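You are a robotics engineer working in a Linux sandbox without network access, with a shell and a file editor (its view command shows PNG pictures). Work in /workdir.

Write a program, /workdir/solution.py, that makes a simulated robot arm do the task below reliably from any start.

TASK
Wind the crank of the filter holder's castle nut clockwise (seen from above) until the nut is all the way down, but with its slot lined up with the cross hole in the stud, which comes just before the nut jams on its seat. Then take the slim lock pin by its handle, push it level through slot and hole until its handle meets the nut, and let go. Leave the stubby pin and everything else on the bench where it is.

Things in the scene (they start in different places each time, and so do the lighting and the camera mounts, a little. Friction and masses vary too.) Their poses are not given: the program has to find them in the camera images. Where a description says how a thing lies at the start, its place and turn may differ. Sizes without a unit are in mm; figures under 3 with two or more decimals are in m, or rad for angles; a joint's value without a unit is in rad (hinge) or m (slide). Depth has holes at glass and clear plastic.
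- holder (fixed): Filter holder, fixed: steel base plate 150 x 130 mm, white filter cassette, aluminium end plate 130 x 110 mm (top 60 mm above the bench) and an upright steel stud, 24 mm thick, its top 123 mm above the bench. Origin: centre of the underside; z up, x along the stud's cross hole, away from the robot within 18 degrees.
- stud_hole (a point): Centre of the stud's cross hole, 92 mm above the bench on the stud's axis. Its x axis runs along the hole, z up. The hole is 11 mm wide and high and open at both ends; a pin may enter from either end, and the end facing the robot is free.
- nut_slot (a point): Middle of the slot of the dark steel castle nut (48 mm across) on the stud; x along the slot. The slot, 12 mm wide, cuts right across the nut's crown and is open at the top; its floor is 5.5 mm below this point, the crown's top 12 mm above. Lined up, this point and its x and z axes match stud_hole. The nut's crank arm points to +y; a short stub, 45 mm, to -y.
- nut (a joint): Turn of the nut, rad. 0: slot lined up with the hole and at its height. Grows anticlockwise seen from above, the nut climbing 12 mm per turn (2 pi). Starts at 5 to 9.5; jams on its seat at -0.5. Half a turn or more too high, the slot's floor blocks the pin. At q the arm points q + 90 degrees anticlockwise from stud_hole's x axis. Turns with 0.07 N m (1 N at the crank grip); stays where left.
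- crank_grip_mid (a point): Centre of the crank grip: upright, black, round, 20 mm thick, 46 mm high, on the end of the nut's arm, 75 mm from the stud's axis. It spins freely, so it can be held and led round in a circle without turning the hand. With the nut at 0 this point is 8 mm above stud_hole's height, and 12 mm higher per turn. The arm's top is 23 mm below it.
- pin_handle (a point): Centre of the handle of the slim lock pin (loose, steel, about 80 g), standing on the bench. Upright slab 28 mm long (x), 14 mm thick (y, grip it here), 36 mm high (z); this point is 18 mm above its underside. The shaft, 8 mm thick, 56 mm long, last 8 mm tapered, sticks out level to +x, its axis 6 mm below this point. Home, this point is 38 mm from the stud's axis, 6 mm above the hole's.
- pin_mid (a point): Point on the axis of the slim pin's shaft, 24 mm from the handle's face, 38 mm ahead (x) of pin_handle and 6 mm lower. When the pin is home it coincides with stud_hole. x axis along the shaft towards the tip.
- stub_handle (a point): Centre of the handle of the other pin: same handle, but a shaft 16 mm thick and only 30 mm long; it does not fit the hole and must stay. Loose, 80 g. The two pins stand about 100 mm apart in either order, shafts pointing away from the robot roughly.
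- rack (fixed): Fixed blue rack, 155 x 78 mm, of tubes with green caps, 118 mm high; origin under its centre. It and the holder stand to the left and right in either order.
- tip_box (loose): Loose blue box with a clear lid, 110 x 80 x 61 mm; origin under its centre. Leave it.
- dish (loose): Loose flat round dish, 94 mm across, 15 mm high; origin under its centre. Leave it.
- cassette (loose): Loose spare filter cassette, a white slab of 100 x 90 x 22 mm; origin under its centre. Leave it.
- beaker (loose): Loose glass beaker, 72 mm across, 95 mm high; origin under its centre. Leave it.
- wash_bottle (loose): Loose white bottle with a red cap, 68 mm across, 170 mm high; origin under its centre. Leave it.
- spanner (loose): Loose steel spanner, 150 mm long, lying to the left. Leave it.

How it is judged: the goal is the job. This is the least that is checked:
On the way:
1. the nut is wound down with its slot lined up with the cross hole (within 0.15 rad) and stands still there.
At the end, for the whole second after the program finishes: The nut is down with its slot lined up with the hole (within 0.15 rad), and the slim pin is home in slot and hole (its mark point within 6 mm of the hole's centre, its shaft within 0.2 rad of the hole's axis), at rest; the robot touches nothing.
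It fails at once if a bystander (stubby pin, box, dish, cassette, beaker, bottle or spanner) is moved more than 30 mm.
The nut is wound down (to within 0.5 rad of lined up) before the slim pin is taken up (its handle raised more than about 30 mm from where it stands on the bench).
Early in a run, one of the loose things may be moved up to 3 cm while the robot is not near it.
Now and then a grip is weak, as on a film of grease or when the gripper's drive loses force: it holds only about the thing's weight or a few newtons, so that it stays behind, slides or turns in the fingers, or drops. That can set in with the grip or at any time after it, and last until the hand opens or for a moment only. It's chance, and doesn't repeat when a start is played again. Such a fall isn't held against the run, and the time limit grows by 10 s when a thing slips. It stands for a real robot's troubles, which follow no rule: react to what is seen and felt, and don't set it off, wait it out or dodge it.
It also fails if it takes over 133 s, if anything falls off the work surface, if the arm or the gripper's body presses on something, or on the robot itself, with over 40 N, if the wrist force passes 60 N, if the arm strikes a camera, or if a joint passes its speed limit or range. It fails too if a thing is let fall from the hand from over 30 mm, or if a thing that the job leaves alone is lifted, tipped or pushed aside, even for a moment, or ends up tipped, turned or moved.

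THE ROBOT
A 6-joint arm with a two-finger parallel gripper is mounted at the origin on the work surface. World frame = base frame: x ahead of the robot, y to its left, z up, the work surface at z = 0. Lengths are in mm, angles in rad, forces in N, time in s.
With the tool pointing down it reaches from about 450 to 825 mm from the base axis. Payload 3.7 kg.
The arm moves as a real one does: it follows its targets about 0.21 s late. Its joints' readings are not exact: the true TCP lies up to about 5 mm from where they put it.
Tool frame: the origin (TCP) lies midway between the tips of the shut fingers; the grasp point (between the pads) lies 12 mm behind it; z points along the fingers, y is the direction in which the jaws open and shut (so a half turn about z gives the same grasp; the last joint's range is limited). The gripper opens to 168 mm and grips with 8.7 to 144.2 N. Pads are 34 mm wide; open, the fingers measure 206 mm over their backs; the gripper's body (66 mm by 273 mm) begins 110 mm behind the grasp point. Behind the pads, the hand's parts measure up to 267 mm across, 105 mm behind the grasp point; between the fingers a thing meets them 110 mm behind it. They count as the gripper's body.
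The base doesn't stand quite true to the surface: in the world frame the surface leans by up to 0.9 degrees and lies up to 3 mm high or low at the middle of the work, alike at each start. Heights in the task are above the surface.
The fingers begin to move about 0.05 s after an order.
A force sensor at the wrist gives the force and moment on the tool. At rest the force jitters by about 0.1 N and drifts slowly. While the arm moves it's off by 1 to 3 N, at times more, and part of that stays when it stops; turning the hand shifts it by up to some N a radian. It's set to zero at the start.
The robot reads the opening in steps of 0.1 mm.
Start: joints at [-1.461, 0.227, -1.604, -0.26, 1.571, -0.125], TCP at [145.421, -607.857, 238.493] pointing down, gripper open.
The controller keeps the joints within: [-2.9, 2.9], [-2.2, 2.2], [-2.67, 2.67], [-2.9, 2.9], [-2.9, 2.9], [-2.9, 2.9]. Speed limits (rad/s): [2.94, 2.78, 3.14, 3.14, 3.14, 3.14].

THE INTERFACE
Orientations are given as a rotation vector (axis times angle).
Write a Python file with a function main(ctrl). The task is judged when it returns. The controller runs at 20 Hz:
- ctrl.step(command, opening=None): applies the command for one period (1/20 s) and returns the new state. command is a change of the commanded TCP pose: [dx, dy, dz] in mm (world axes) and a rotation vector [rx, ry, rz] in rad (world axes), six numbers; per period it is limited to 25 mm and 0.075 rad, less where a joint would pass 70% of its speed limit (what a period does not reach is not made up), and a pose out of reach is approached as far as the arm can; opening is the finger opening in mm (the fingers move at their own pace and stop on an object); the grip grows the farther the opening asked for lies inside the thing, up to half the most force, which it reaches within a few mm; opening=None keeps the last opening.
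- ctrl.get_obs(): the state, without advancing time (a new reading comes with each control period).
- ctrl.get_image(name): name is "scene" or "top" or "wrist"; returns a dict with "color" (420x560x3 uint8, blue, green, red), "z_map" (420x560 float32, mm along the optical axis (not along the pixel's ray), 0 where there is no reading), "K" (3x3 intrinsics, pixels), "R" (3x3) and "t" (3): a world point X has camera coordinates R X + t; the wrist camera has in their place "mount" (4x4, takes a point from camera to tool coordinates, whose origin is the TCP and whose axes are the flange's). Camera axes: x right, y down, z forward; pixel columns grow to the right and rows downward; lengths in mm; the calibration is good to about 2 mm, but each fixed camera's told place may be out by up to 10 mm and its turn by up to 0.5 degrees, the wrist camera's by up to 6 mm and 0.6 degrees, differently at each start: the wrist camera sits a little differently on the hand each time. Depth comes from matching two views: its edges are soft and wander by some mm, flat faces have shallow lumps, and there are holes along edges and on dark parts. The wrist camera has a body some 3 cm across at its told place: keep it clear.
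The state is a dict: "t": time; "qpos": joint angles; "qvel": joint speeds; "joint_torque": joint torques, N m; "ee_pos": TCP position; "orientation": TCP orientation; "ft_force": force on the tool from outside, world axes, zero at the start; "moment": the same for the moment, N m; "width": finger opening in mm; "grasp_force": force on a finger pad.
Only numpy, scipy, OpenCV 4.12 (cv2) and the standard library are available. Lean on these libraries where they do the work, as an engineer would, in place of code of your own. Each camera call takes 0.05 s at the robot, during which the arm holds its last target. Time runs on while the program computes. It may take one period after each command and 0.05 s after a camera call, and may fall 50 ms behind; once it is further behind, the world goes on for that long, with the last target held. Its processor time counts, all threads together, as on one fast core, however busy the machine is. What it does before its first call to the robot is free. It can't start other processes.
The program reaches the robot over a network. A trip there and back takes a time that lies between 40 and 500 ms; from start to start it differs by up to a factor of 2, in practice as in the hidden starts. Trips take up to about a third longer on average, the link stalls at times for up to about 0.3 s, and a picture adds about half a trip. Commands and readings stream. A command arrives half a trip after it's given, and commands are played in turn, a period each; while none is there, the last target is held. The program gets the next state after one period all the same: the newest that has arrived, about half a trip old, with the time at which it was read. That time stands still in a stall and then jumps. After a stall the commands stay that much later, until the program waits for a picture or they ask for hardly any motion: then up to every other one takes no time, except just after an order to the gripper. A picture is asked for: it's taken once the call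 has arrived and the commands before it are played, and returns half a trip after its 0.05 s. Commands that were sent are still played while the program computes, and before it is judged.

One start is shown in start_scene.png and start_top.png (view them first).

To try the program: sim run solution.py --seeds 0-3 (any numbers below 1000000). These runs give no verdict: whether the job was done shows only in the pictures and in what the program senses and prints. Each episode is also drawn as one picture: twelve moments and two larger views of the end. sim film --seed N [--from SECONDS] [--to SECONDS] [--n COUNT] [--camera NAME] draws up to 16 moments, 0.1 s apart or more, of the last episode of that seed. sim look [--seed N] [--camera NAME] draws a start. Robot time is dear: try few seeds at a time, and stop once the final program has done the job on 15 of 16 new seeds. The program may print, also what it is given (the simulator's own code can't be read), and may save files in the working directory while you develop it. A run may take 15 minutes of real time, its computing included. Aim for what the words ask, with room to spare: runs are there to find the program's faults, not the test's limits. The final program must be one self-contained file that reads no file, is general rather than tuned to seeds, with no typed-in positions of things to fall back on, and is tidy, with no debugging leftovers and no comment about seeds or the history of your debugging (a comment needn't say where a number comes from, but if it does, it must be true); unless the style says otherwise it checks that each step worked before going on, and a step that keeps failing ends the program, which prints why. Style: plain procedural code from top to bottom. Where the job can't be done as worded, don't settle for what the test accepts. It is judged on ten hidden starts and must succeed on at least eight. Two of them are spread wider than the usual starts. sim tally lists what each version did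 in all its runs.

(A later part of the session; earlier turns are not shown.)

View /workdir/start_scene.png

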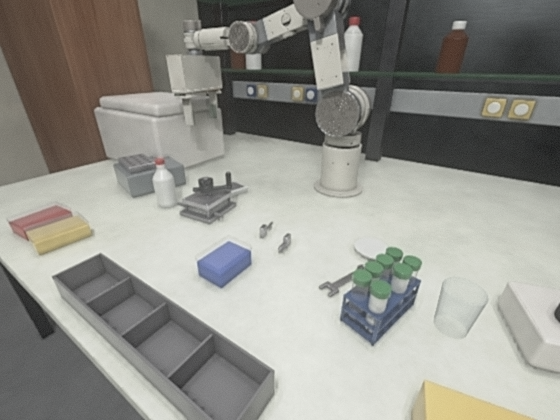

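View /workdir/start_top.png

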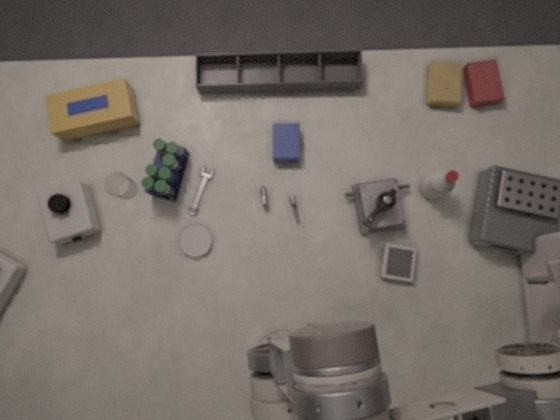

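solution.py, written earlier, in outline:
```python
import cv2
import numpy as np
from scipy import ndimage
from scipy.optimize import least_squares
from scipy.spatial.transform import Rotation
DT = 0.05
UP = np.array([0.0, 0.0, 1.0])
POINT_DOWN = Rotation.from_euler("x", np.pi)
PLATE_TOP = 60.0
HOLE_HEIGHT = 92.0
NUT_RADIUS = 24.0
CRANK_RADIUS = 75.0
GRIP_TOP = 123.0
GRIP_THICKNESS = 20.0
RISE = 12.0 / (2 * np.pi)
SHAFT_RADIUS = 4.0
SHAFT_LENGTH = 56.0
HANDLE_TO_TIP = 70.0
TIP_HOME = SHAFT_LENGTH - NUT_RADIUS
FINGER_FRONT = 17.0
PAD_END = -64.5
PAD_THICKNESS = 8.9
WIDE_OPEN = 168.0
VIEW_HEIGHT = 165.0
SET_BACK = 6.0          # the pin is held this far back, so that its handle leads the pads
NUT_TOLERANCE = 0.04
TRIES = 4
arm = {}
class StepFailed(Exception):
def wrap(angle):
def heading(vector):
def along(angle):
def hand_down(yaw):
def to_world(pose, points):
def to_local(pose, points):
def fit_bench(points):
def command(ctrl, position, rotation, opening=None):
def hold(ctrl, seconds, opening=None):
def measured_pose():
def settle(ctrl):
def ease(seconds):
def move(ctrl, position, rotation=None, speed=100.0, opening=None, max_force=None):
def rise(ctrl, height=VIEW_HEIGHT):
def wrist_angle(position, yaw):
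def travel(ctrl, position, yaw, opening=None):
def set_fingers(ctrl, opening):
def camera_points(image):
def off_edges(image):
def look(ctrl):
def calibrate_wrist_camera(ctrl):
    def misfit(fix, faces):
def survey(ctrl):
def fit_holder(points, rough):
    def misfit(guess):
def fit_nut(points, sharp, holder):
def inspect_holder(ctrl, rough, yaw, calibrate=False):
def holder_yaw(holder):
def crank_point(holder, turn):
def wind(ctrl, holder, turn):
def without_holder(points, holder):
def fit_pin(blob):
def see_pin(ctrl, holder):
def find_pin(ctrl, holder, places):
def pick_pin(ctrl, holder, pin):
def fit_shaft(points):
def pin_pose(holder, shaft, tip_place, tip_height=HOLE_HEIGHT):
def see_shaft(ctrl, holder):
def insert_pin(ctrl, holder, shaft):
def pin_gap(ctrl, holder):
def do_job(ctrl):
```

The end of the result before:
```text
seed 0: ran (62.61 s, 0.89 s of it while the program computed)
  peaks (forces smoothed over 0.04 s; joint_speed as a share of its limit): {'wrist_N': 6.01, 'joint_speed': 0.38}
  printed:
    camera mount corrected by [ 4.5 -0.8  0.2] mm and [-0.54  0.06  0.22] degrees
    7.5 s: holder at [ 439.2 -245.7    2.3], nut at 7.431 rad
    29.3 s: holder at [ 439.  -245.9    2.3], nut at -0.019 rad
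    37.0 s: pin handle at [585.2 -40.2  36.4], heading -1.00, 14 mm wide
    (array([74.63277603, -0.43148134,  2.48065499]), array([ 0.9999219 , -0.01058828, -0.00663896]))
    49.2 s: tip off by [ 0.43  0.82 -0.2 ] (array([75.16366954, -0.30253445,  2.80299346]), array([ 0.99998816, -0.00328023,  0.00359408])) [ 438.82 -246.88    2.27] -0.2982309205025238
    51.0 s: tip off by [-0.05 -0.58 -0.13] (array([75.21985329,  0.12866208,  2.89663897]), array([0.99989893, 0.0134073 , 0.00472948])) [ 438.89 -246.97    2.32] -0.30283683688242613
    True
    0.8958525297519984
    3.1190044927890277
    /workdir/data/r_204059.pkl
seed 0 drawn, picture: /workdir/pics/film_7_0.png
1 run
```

```bash
cd /workdir; cat > lg.py <<'E'
import pickle,sys,numpy as np,cv2
np.set_printoptions(precision=1,suppress=True,linewidth=200)
L,I=pickle.load(open(sys.argv[1],'rb'))
a,b,k=map(float,sys.argv[2:5])
for c,op,s in L[::int(k)]:
    if a<s['t']<b: print('%.2f'%s['t'],c,s['ee_pos'],op,'w %.1f g %.1f'%(s['width'],s['grasp_force']),s['ft_force'])
ims=[i[1]['color'][60:340,110:450] for i in I if i[0]=='wrist'][2:][-12:]
ims=[cv2.resize((255*(i/255.)**.7).astype(np.uint8),None,fx=1.3,fy=1.3) for i in ims]
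while len(ims)%4: ims.append(ims[0]*0)
cv2.imwrite('v.png',np.vstack([np.hstack(ims[i:i+4]) for i in range(0,len(ims),4)]))
E
python3 lg.py data/r_204059.pkl 9 28 6; python3 lg.py data/r_204059.pkl 39 43 6;python3 lg.py data/r_204059.pkl 51 62 4
```

View /workdir/v.png

View /workdir/pics/film_7_0.png

```text
9.16 [ 383.9 -195.3  175.5] [ 383.9 -195.4  175.1] None w 43.9 g 0.0 [-1.2 -0.4 -0. ]
9.46 [ 383.9 -195.3  174.2] [ 383.9 -195.3  175.5] None w 43.9 g 0.0 [-1.2 -0.4  0. ]
9.76 [ 383.9 -195.3  165. ] [ 383.8 -195.2  175.3] None w 43.9 g 0.0 [-1.1 -0.6  0.2]
10.06 [ 383.9 -195.3  147.8] [ 384.  -195.3  171.8] None w 43.9 g 0.0 [-1.1  0.2  0.3]
10.36 [ 383.9 -195.3  129.2] [ 383.9 -195.3  158.9] None w 43.9 g 0.0 [-1.2 -0.8  0.1]
10.66 [ 383.9 -195.3  116.9] [ 383.9 -195.3  140.6] None w 43.9 g 0.0 [-0.6 -1.   0.4]
10.96 [ 383.9 -195.3  113.6] [ 383.8 -195.2  124. ] None w 43.9 g 0.0 [-0.6 -0.3 -0.5]
11.26 [ 383.9 -195.3  113.5] [ 383.8 -195.2  115.3] None w 43.9 g 0.0 [-1.4 -0.6 -0.1]
11.56 [ 383.9 -195.3  113.5] [ 384.  -195.4  113.9] None w 43.9 g 0.0 [-1.3 -0.4  0. ]
11.86 [ 383.9 -195.3  113.5] [ 383.9 -195.3  113.7] 18.5 w 43.9 g 0.0 [-1.2 -0.2  0.1]
12.16 [ 383.9 -195.3  113.5] [ 383.9 -195.3  113.6] 18.5 w 21.0 g 0.4 [-1.3 -1.3 -0.1]
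12.46 [ 383.9 -195.3  113.5] [ 383.8 -195.5  113.6] None w 19.1 g 30.0 [-1.2 -1.2 -0.4]
12.76 [ 384.5 -194.6  113.5] [ 383.8 -195.5  113.6] None w 19.1 g 30.0 [-1.1 -1.3 -0.2]
13.06 [ 390.5 -188.7  113.2] [ 383.8 -195.4  113.6] None w 19.1 g 30.0 [-1.  -1.6 -0.2]
13.36 [ 402.5 -180.2  112.7] [ 385.8 -193.   113.3] None w 19.1 g 30.0 [ 1.2 -4.2  0.2]
13.66 [ 416.4 -174.   112.2] [ 394.5 -185.4  112.8] None w 19.1 g 30.0 [-1.2 -2.5  0.9]
13.96 [ 431.2 -170.7  111.7] [ 407.3 -177.6  112.3] None w 19.1 g 30.0 [-3.3 -0.4  2.1]
14.26 [ 446.3 -170.5  111.2] [ 421.6 -172.4  111.9] None w 19.1 g 30.0 [-2.6  1.1  0.7]
14.56 [ 461.2 -173.3  110.8] [ 436.7 -170.2  111.4] None w 19.1 g 29.9 [-2.3  2.6  0.8]
14.86 [ 475.3 -179.   110.3] [ 451.8 -171.   111. ] None w 19.1 g 29.9 [-2.1  3.6 -0.1]
15.16 [ 487.9 -187.4  109.9] [ 466.7 -175.1  110.8] None w 19.1 g 29.9 [-1.1  5.  -1. ]
15.46 [ 498.6 -198.2  109.5] [ 480.2 -181.8  110.4] None w 19.1 g 29.9 [-0.1  3.5 -0.6]
15.76 [ 506.8 -210.9  109.1] [ 492.  -191.1  109.9] None w 19.1 g 29.9 [ 1.2  3.1 -0.9]
16.06 [ 512.3 -225.   108.8] [ 501.8 -202.7  109.5] None w 19.1 g 29.9 [ 1.9  2.5 -0.4]
16.36 [ 514.9 -239.9  108.5] [ 509.  -216.   109.2] None w 19.1 g 29.9 [ 2.1  1.6 -0.3]
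16.66 [ 514.4 -255.1  108.2] [ 513.5 -230.4  108.8] None w 19.1 g 29.9 [1.4 1.5 0.5]
16.96 [ 510.9 -269.8  107.9] [ 514.9 -245.5  108.4] None w 19.1 g 29.9 [1.1 0.3 0.5]
17.26 [ 504.4 -283.6  107.6] [ 513.3 -260.5  108.1] None w 19.1 g 30.0 [1.2 0.1 0.8]
17.56 [ 495.3 -295.7  107.3] [ 508.7 -274.9  107.9] None w 19.1 g 30.0 [ 1.5  0.1 -0. ]
17.86 [ 484.  -305.8  107.1] [ 501.4 -288.3  107.5] None w 19.1 g 30.0 [0.7 0.2 0.9]
18.16 [ 470.8 -313.4  106.8] [ 491.4 -299.7  107.3] None w 19.1 g 30.0 [ 1.7 -2.2  1.2]
18.46 [ 456.5 -318.2  106.5] [ 479.3 -309.   107.1] None w 19.1 g 30.0 [ 2.2 -4.1  1.5]
18.76 [ 441.5 -320.1  106.3] [ 465.5 -315.7  106.8] None w 19.1 g 30.0 [ 1.5 -4.7  2. ]
19.06 [ 426.4 -318.9  106. ] [ 450.8 -319.5  106.5] None w 19.1 g 30.1 [ 0.5 -5.3  1.9]
19.36 [ 411.8 -314.7  105.6] [ 435.7 -320.2  106.2] None w 19.1 g 30.1 [-0.7 -5.7  1.1]
19.66 [ 398.4 -307.7  105.3] [ 420.7 -317.8  105.9] None w 19.1 g 30.1 [-1.7 -4.9  2.3]
19.96 [ 386.7 -298.1  104.9] [ 406.6 -312.5  105.5] None w 19.1 g 30.1 [-2.4 -5.2  2.8]
20.26 [ 377.2 -286.4  104.6] [ 393.8 -304.5  105.1] None w 19.1 g 30.1 [-3.2 -4.9  2.5]
20.56 [ 370.2 -272.9  104.1] [ 382.9 -294.   104.7] None w 19.1 g 30.0 [-3.8 -3.9  2.1]
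20.86 [ 366.1 -258.3  103.7] [ 374.3 -281.6  104.3] None w 19.1 g 30.1 [-5.1 -4.   2.2]
21.16 [ 365.  -243.2  103.2] [ 368.4 -267.6  103.8] None w 19.1 g 30.0 [-5.3 -2.8  2.2]
21.46 [ 366.9 -228.2  102.8] [ 365.5 -252.9  103.5] None w 19.1 g 30.0 [-6.7 -1.7  1.5]
21.76 [ 371.8 -213.9  102.3] [ 365.5 -237.7  103. ] None w 19.1 g 30.0 [-6.  -0.3  1.9]
22.06 [ 379.5 -200.9  101.8] [ 368.5 -222.9  102.5] None w 19.1 g 30.0 [-6.   0.   1.5]
22.36 [ 389.7 -189.7  101.3] [ 374.5 -208.8  102. ] None w 19.1 g 30.0 [-4.6  0.9  0.9]
22.66 [ 402.  -180.8  100.7] [ 383.  -196.4  101.5] None w 19.1 g 30.0 [-2.  -1.3  0.4]
22.96 [ 415.8 -174.6  100.2] [ 394.  -186.1  100.8] None w 19.1 g 30.0 [-4.2  1.4  1.1]
23.26 [ 430.6 -171.3   99.7] [ 406.9 -178.   100.3] None w 19.1 g 29.9 [-4.7  3.8  2.1]
23.56 [ 445.7 -170.9   99.2] [ 421.2 -172.7   99.9] None w 19.1 g 29.9 [-2.9  4.4  1.4]
23.86 [ 458.1 -172.9   98.9] [ 436.3 -170.4   99.4] None w 19.1 g 29.9 [-2.1  4.7  1. ]
24.16 [ 461.8 -173.8   98.7] [ 451. -171.   99.] None w 19.1 g 29.9 [-1.5  4.7  0.9]
24.46 [ 461.9 -173.7   98.7] [ 460.2 -173.    98.8] None w 19.1 g 29.9 [-1.   4.2 -0. ]
24.76 [ 461.9 -173.6   98.7] [ 461.9 -173.5   98.9] None w 19.1 g 29.9 [-1.   4.9 -0.9]
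25.06 [ 461.9 -173.5   98.7] [ 462.  -173.5   98.9] 44.0 w 19.1 g 29.9 [-0.8  4.8 -0.8]
25.36 [ 461.9 -173.5   98.7] [ 462.  -173.5   98.8] 44.0 w 19.4 g 7.8 [-0.7  4.6 -0.6]
25.66 [ 461.9 -173.5   98.7] [ 461.8 -174.3   99. ] 44.0 w 43.7 g 0.0 [-1.3 -0.  -0. ]
25.96 [ 461.9 -173.5   98.8] [ 462.  -173.8   99. ] None w 43.9 g 0.0 [-1.3 -0.4  0.2]
26.26 [ 461.9 -173.5  114.3] [ 462.1 -173.7   98.9] None w 43.9 g 0.0 [-1.2 -0.3  0.2]
26.56 [ 461.9 -173.5  149.4] [ 460.6 -172.7  100.3] None w 43.9 g 0.0 [-1.2 -0.1 -1.2]
26.86 [ 461.9 -173.5  164.9] [ 462.  -173.5  127.5] None w 43.9 g 0.0 [-2.4 -0.1 -0.2]
27.16 [ 456.5 -180.5  166. ] [ 462.8 -174.   158.4] 168.0 w 43.9 g 0.0 [-1.4 -0.9  1. ]
27.46 [ 429.7 -211.7  170.9] [ 461.6 -173.3  163.4] 168.0 w 48.3 g 0.0 [-1.2 -0.2 -0.2]
27.76 [ 407.4 -233.8  174.7] [ 458.1 -179.1  166.2] 168.0 w 93.1 g 0.0 [-0.6  1.   0.7]
39.13 [581.9 -35.2  41.8] [582.  -35.2  48.4] None w 27.6 g 0.0 [-0.4  0.3 -0. ]
39.43 [581.9 -35.2  30.3] [582.7 -35.4  46.7] None w 27.6 g 0.0 [-0.6  0.1  0.4]
39.73 [581.9 -35.2  19.5] [582.1 -35.2  37.8] None w 27.6 g 0.0 [-0.4 -0.2  0.5]
40.03 [581.9 -35.2  14.6] [581.8 -35.2  25.9] None w 27.6 g 0.0 [-0.6  0.6 -0.4]
40.33 [581.9 -35.2  14.4] [581.8 -35.2  17.2] None w 27.6 g 0.0 [-0.3  0.2 -0.4]
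40.63 [581.9 -35.2  14.4] [582.  -35.2  14.8] None w 27.6 g 0.0 [-0.5  0.3  0.2]
40.93 [581.9 -35.2  14.4] [582.  -35.2  14.5] 6.0 w 27.6 g 0.0 [-0.5  0.4  0.2]
41.23 [581.9 -35.2  14.4] [581.9 -35.2  14.4] 6.0 w 16.8 g 0.0 [-0.5  0.2  0.1]
41.53 [581.9 -35.2  14.4] [581.9 -35.2  14.4] None w 13.7 g 72.1 [-0.7  0.7  0.7]
41.83 [581.9 -35.2  20.2] [581.9 -35.2  14.4] None w 13.7 g 72.1 [-0.7  0.8  1.1]
42.13 [581.9 -35.2  42.8] [581.4 -35.1  14.5] None w 13.7 g 72.1 [-0.4 -0.  -1.3]
42.43 [581.9 -35.2  78.9] [581.  -35.   26.6] None w 13.7 g 72.1 [-0.6 -0.2 -1.3]
42.73 [581.9 -35.2 116.2] [582.  -35.2  55.8] None w 13.7 g 72.1 [-0.2 -0.1 -0.7]
51.29 [ 335.  -214.4   97.3] [ 335.  -214.3   97.3] None w 13.7 g 72.1 [-1.1 -0.2 -0.7]
51.49 [ 335.  -214.7   97.3] [ 335.  -214.3   97.3] None w 13.7 g 72.1 [-1.1 -0.2 -0.8]
51.69 [ 335.  -214.7   97.3] [ 335.  -214.4   97.3] None w 13.7 g 72.1 [-1.1 -0.4 -0.6]
51.89 [ 335.1 -214.7   97.3] [ 334.9 -214.6   97.3] None w 13.7 g 72.1 [-1.3 -0.2 -0.8]
52.09 [ 335.7 -214.9   97.3] [ 334.9 -214.7   97.3] None w 13.7 g 72.1 [-1.4 -0.3 -1. ]
52.29 [ 336.8 -215.2   97.3] [ 335.  -214.8   97.4] None w 13.7 g 72.1 [-1.3 -0.4 -1. ]
52.49 [ 338.5 -215.8   97.3] [ 335.  -214.8   97.3] None w 13.7 g 72.1 [-1.1 -0.5 -0.8]
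52.69 [ 341.  -216.6   97.3] [ 335.8 -215.2   97.1] None w 13.7 g 72.1 [-0.9 -0.4 -1. ]
52.89 [ 344.1 -217.5   97.3] [ 337.6 -215.6   97.3] None w 13.7 g 72.1 [-1.2 -0.4 -0.6]
53.09 [ 347.8 -218.7   97.3] [ 339.8 -216.2   97.3] None w 13.7 g 72.1 [-1.3 -0.2 -0.9]
53.29 [ 352.2 -220.1   97.3] [ 342.6 -217.1   97.3] None w 13.7 g 72.1 [-1.1 -0.5 -1. ]
53.49 [ 356.9 -221.5   97.2] [ 346.1 -218.2   97.3] None w 13.7 g 72.1 [-1.9 -0.3 -0.6]
53.69 [ 361.9 -223.1   97.2] [ 350.2 -219.5   97.3] None w 13.7 g 72.1 [-1.1 -0.  -1. ]
53.89 [ 367.1 -224.7   97.2] [ 354.7 -220.9   97.3] None w 13.7 g 72.1 [-1.3 -0.5 -0.7]
54.09 [ 372.3 -226.3   97.2] [ 359.6 -222.4   97.2] None w 13.7 g 72.1 [-0.7 -0.5 -0.7]
54.29 [ 377.2 -227.9   97.1] [ 364.7 -224.    97.2] None w 13.7 g 72.1 [-1.  -0.3 -0.7]
54.49 [ 381.9 -229.3   97.1] [ 369.9 -225.6   97.2] None w 13.7 g 72.1 [-1.3 -0.3 -1. ]
54.69 [ 386.1 -230.7   97.1] [ 374.9 -227.2   97.2] None w 13.7 g 72.1 [-1.4 -0.1 -0.7]
54.89 [ 389.7 -231.8   97.1] [ 379.7 -228.7   97.1] None w 13.7 g 72.1 [-1.1 -0.6 -0.8]
55.09 [ 392.7 -232.7   97.1] [ 384.1 -230.    97.1] None w 13.7 g 72.1 [-1.5 -0.5 -0.9]
55.29 [ 394.9 -233.4   97.1] [ 388.  -231.3   97.1] None w 13.7 g 72.1 [-1.3 -0.6 -0.8]
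55.49 [ 396.5 -233.9   97.1] [ 391.3 -232.3   97.1] None w 13.7 g 72.1 [-1.2 -0.5 -0.7]
55.69 [ 397.4 -234.2   97.1] [ 393.9 -233.1   97.1] None w 13.7 g 72.1 [-1.2 -0.5 -0.7]
55.89 [ 397.9 -234.3   97.1] [ 395.7 -233.7   97.1] None w 13.7 g 72.1 [-1.1 -0.  -0.9]
56.09 [ 398.  -234.4   97.1] [ 397.  -234.1   97.1] None w 13.7 g 72.1 [-1.2 -0.5 -0.9]
56.29 [ 398.  -234.4   97.1] [ 397.6 -234.3   97.1] None w 13.7 g 72.1 [-1.4 -0.4 -1.2]
56.49 [ 398.  -234.4   97.1] [ 397.9 -234.4   97.1] None w 13.7 g 72.1 [-1.2 -0.5 -0.9]
56.69 [ 398.  -234.4   97.1] [ 397.9 -234.4   97.1] None w 13.7 g 72.1 [-1.3 -0.4 -0.9]
56.89 [ 398.  -234.4   97.1] [ 397.9 -234.4   97.1] None w 13.7 g 72.1 [-1.5 -0.2 -0.9]
57.09 [ 398.  -234.4   97.1] [ 397.9 -234.4   97.1] None w 13.7 g 72.1 [-1.4 -0.3 -0.8]
57.92 [ 398.  -234.4   97.1] [ 397.9 -234.4   97.1] 40.0 w 13.7 g 72.1 [-1.4 -0.3 -0.8]
58.12 [ 398.  -234.4   97.1] [ 397.9 -234.4   97.1] 40.0 w 13.7 g 72.1 [-1.4 -0.2 -0.8]
58.32 [ 398.  -234.4   97.1] [ 398.  -234.5   97.2] 40.0 w 33.1 g 0.0 [-1.3 -0.3  0.1]
58.52 [ 398.  -234.4   97.1] [ 398.  -234.5   97.2] 40.0 w 39.9 g 0.0 [-1.3 -0.3  0. ]
58.72 [ 398.  -234.4   97.1] [ 398.  -234.5   97.2] None w 40.0 g 0.0 [-1.3 -0.3 -0.1]
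58.92 [ 398.  -234.4  101. ] [ 398.  -234.5   97.2] None w 40.0 g 0.0 [-1.2 -0.3  0.1]
59.12 [ 398.  -234.4  118.6] [ 398.  -234.5   97.2] None w 40.0 g 0.0 [-1.2 -0.3  0.1]
59.32 [ 398.  -234.4  143.4] [ 397.6 -234.2   98. ] None w 40.0 g 0.0 [-1.2 -0.1 -1. ]
59.52 [ 398.  -234.4  161.1] [ 397.7 -234.2  110. ] None w 40.0 g 0.0 [-1.4 -1.  -0.6]
59.72 [ 398.  -234.4  165. ] [ 398.4 -234.8  132.8] None w 40.0 g 0.0 [-0.4 -0.   0.1]
59.92 [ 398.  -234.4  165. ] [ 399.  -235.3  154.6] None w 40.0 g 0.0 [-1.2 -0.6  0.5]
60.12 [ 398.  -234.4  165. ] [ 398.5 -234.9  163.7] None w 40.0 g 0.0 [-1.1 -0.5  0.2]
60.32 [ 398.  -234.4  165. ] [ 397.7 -234.2  164. ] None w 40.0 g 0.0 [-1.2 -0.  -0. ]
```

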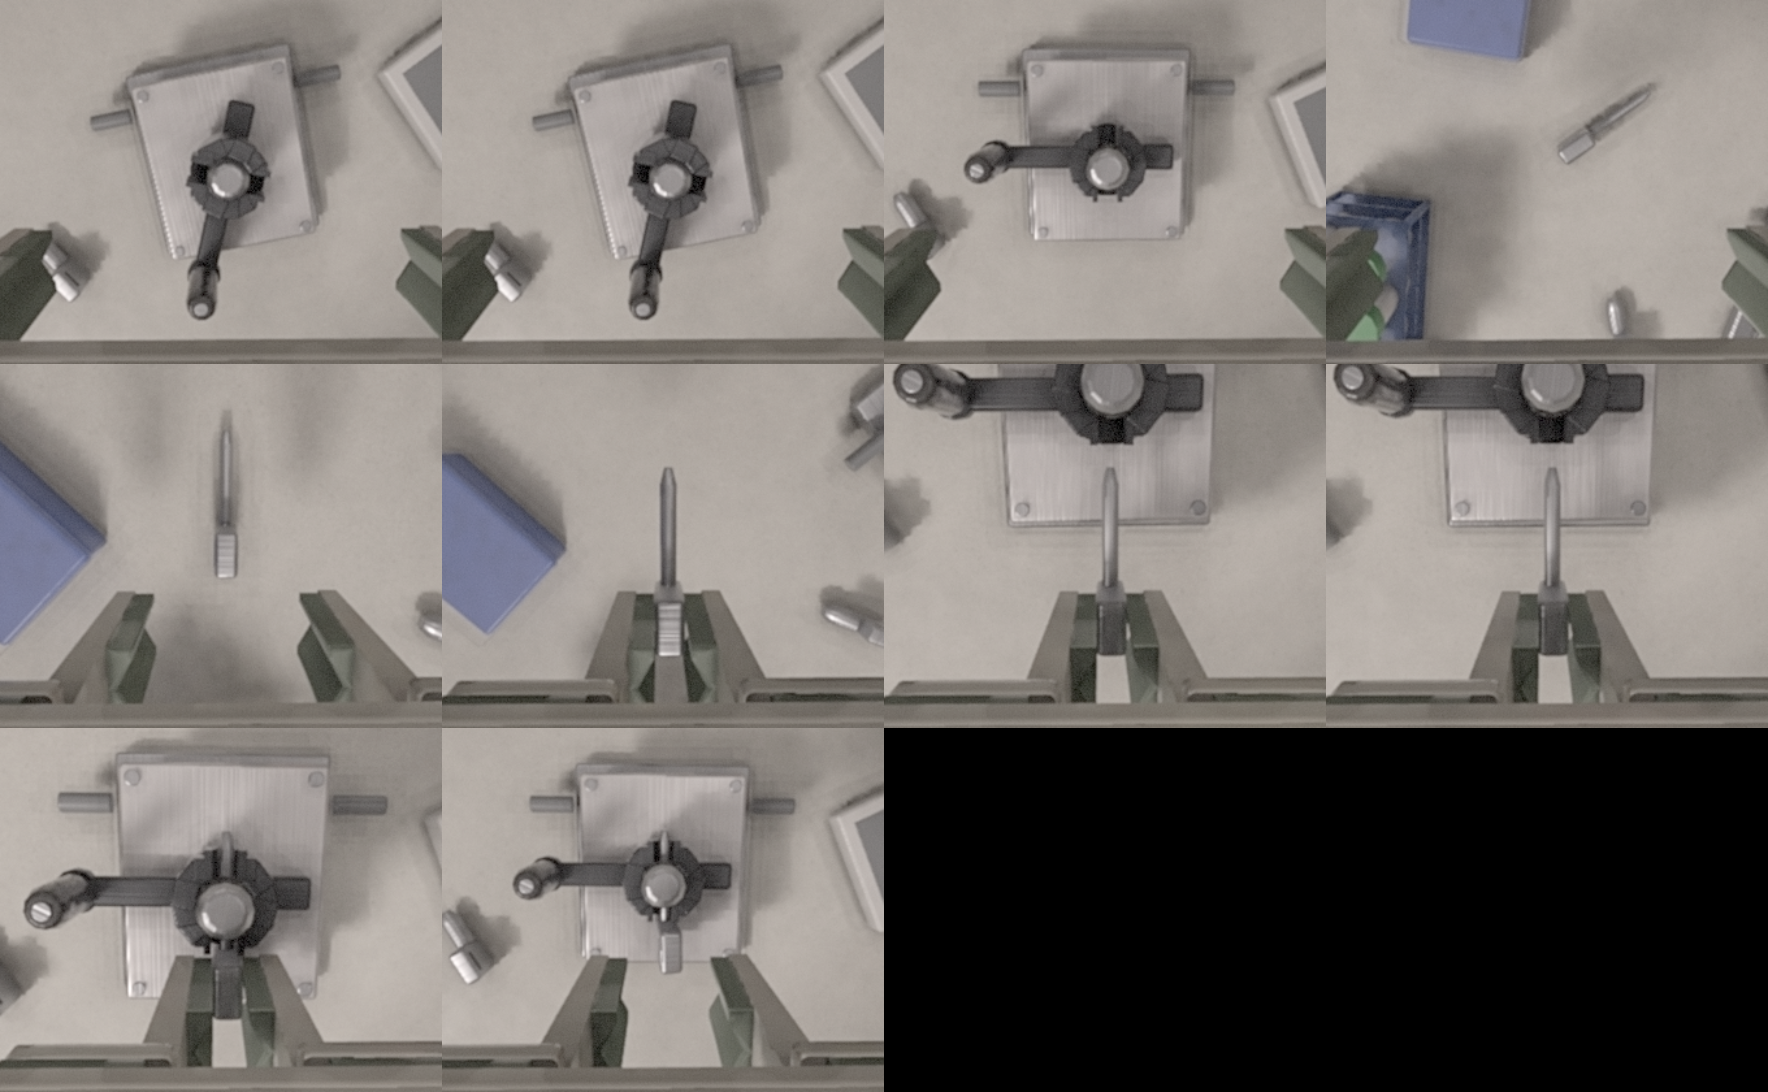

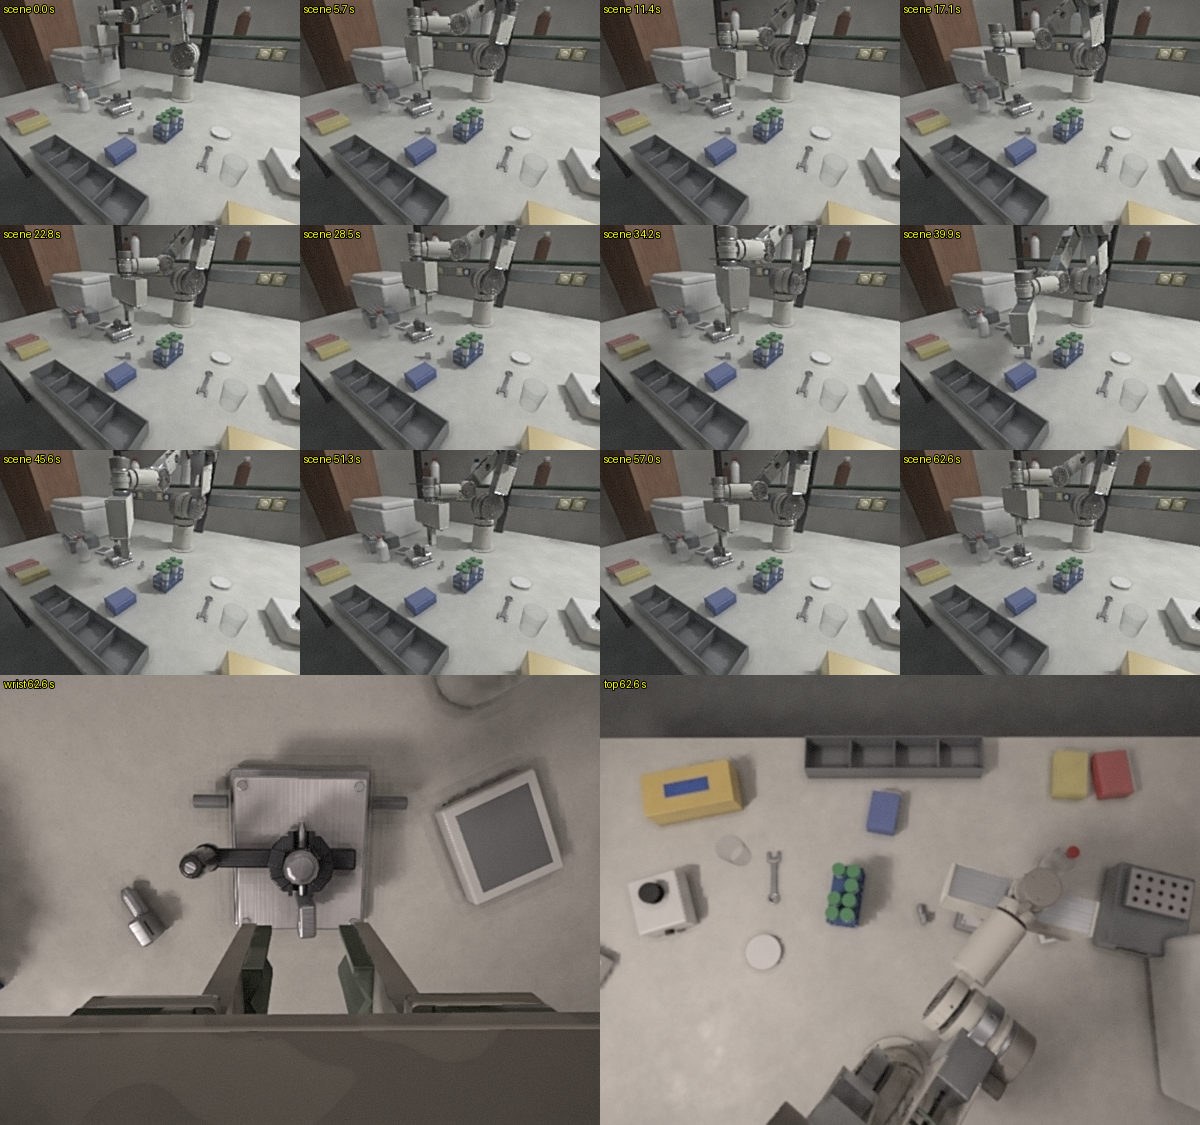

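```bash
cd /workdir; sim film --seed 0 --from 57.8 --to 62.6 --n 12 --camera wrist; cat > e4.py <<'E'
import pickle,sys,types
from solution import *
L,I=pickle.load(open(sys.argv[1],'rb'))
def lk(i):
    arm['mount_fix']=I[i][3]
    return look(types.SimpleNamespace(get_image=lambda n:I[i][1],get_obs=lambda:I[i][2]))
rows=[]
for i in map(int,sys.argv[2:]):
    p,s=lk(i);h=fit_holder(p,np.r_[I[i][2]['ee_pos'][:2],0]+50*measured_pose()[1].as_matrix()[:,0]);l=to_local(h,p[s]);l=l[(abs(l[:,0]+10)<60)&(abs(l[:,1])<30)&(l[:,2]>55)&(l[:,2]<130)]
    can=np.zeros((560,1500,3),np.uint8);col=cv2.applyColorMap(((l[:,2]-55)*3.4).astype(np.uint8),cv2.COLORMAP_TURBO)[:,0]
    for q,c in zip(l,col):
        cv2.circle(can,(int((q[0]+70)*6),int(280-q[1]*6)),2,c.tolist(),-1)
        if abs(q[1])<9: cv2.circle(can,(int((q[0]+70)*6+750),int((135-q[2])*6)),1,c.tolist(),-1)
    for x in(-52,-24,0,32): can[:,(x+70)*6]=255;can[:,(x+70)*6+750]=255
    for z in(96,116): can[(135-z)*6,750:]=255
    can[280,:750]=255
    rows.append(can)
cv2.imwrite('v.png',np.vstack(rows))
E
python3 e4.py data/r_204059.pkl -3 -2 -1
```

View /workdir/v.png

```text
picture: /workdir/pics/part_0_0.png
```

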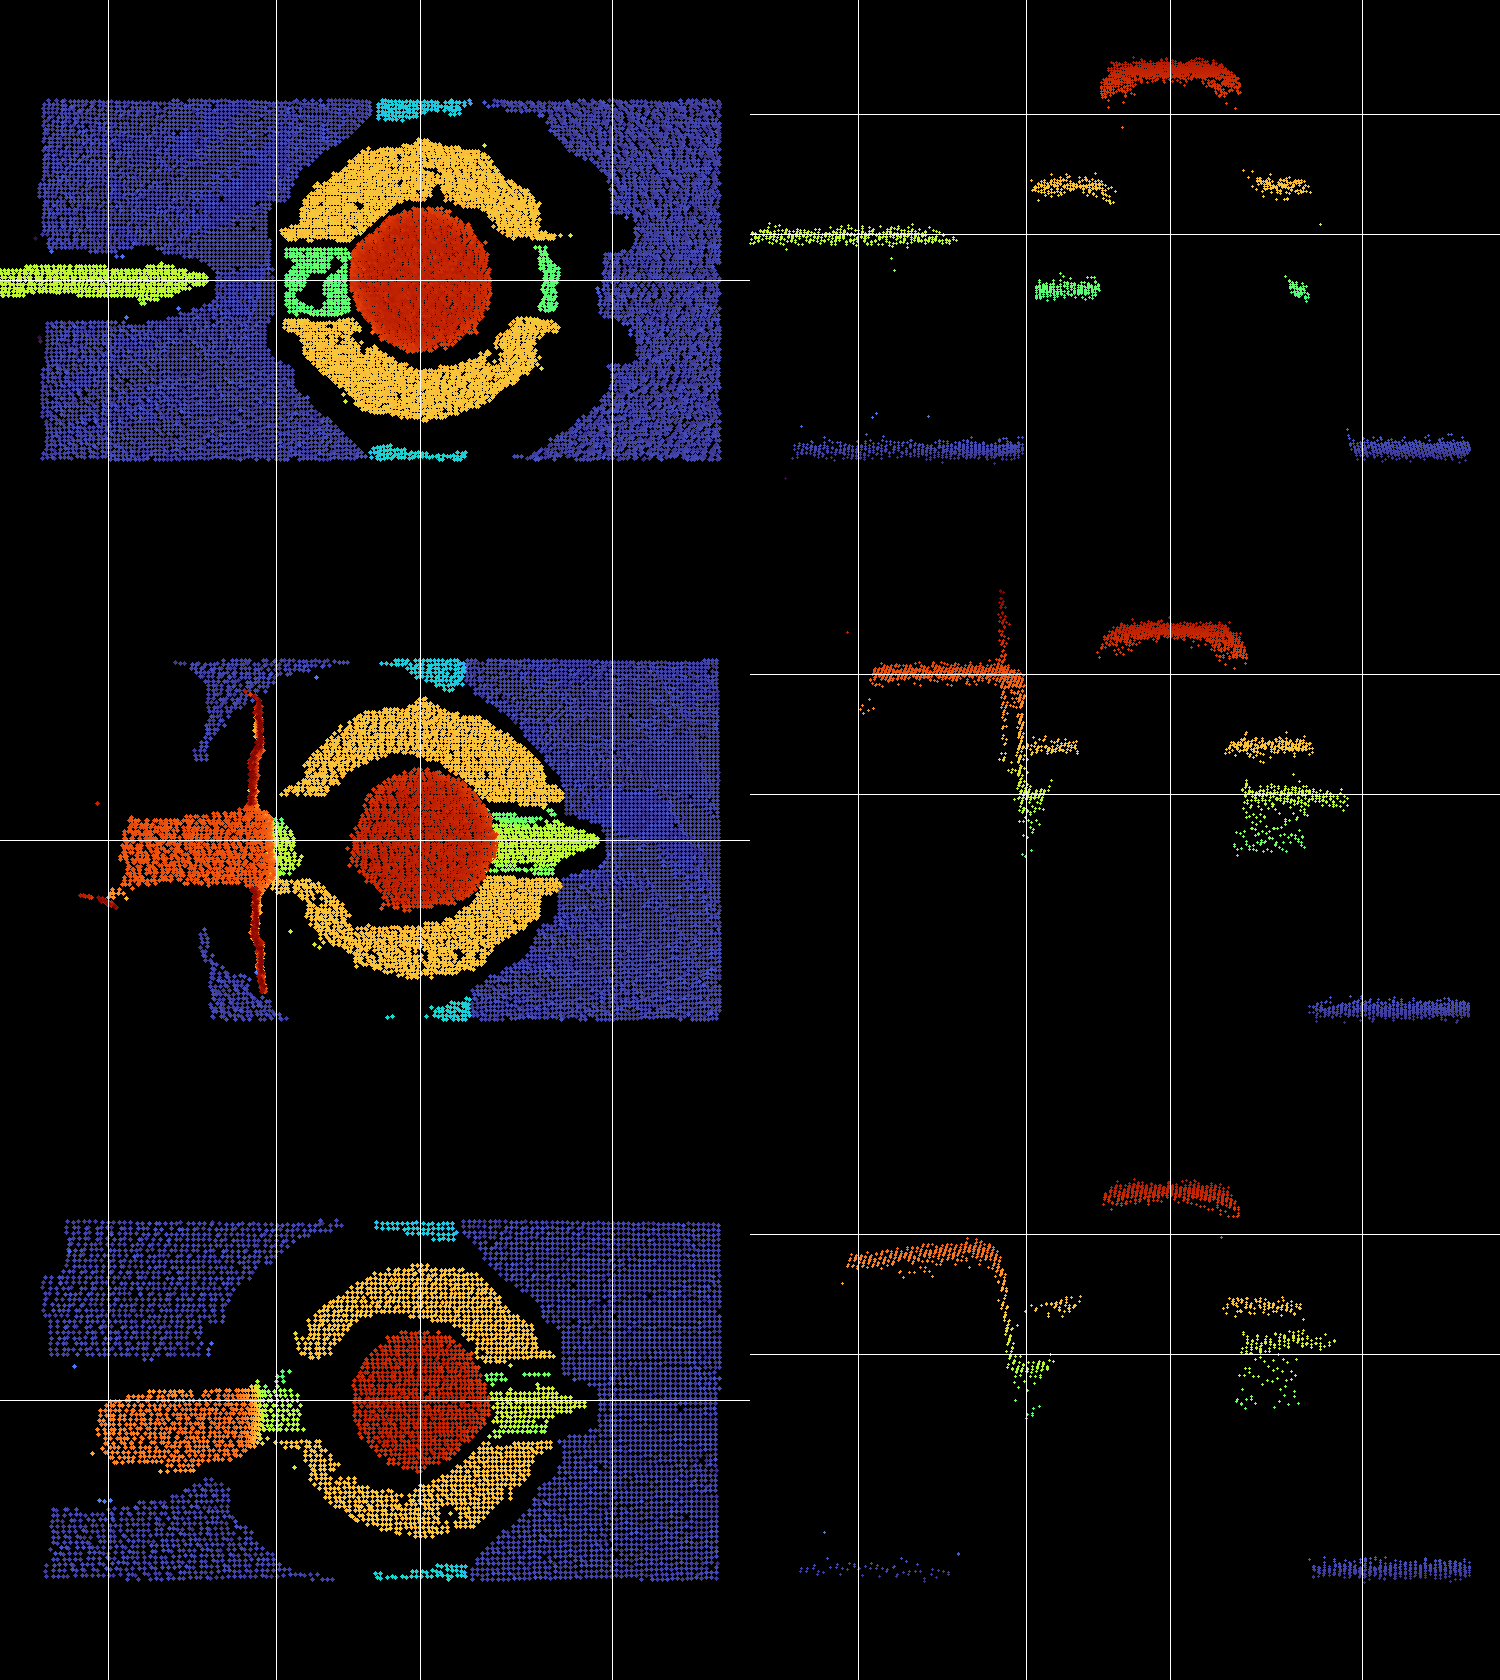

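View /workdir/pics/part_0_0.png

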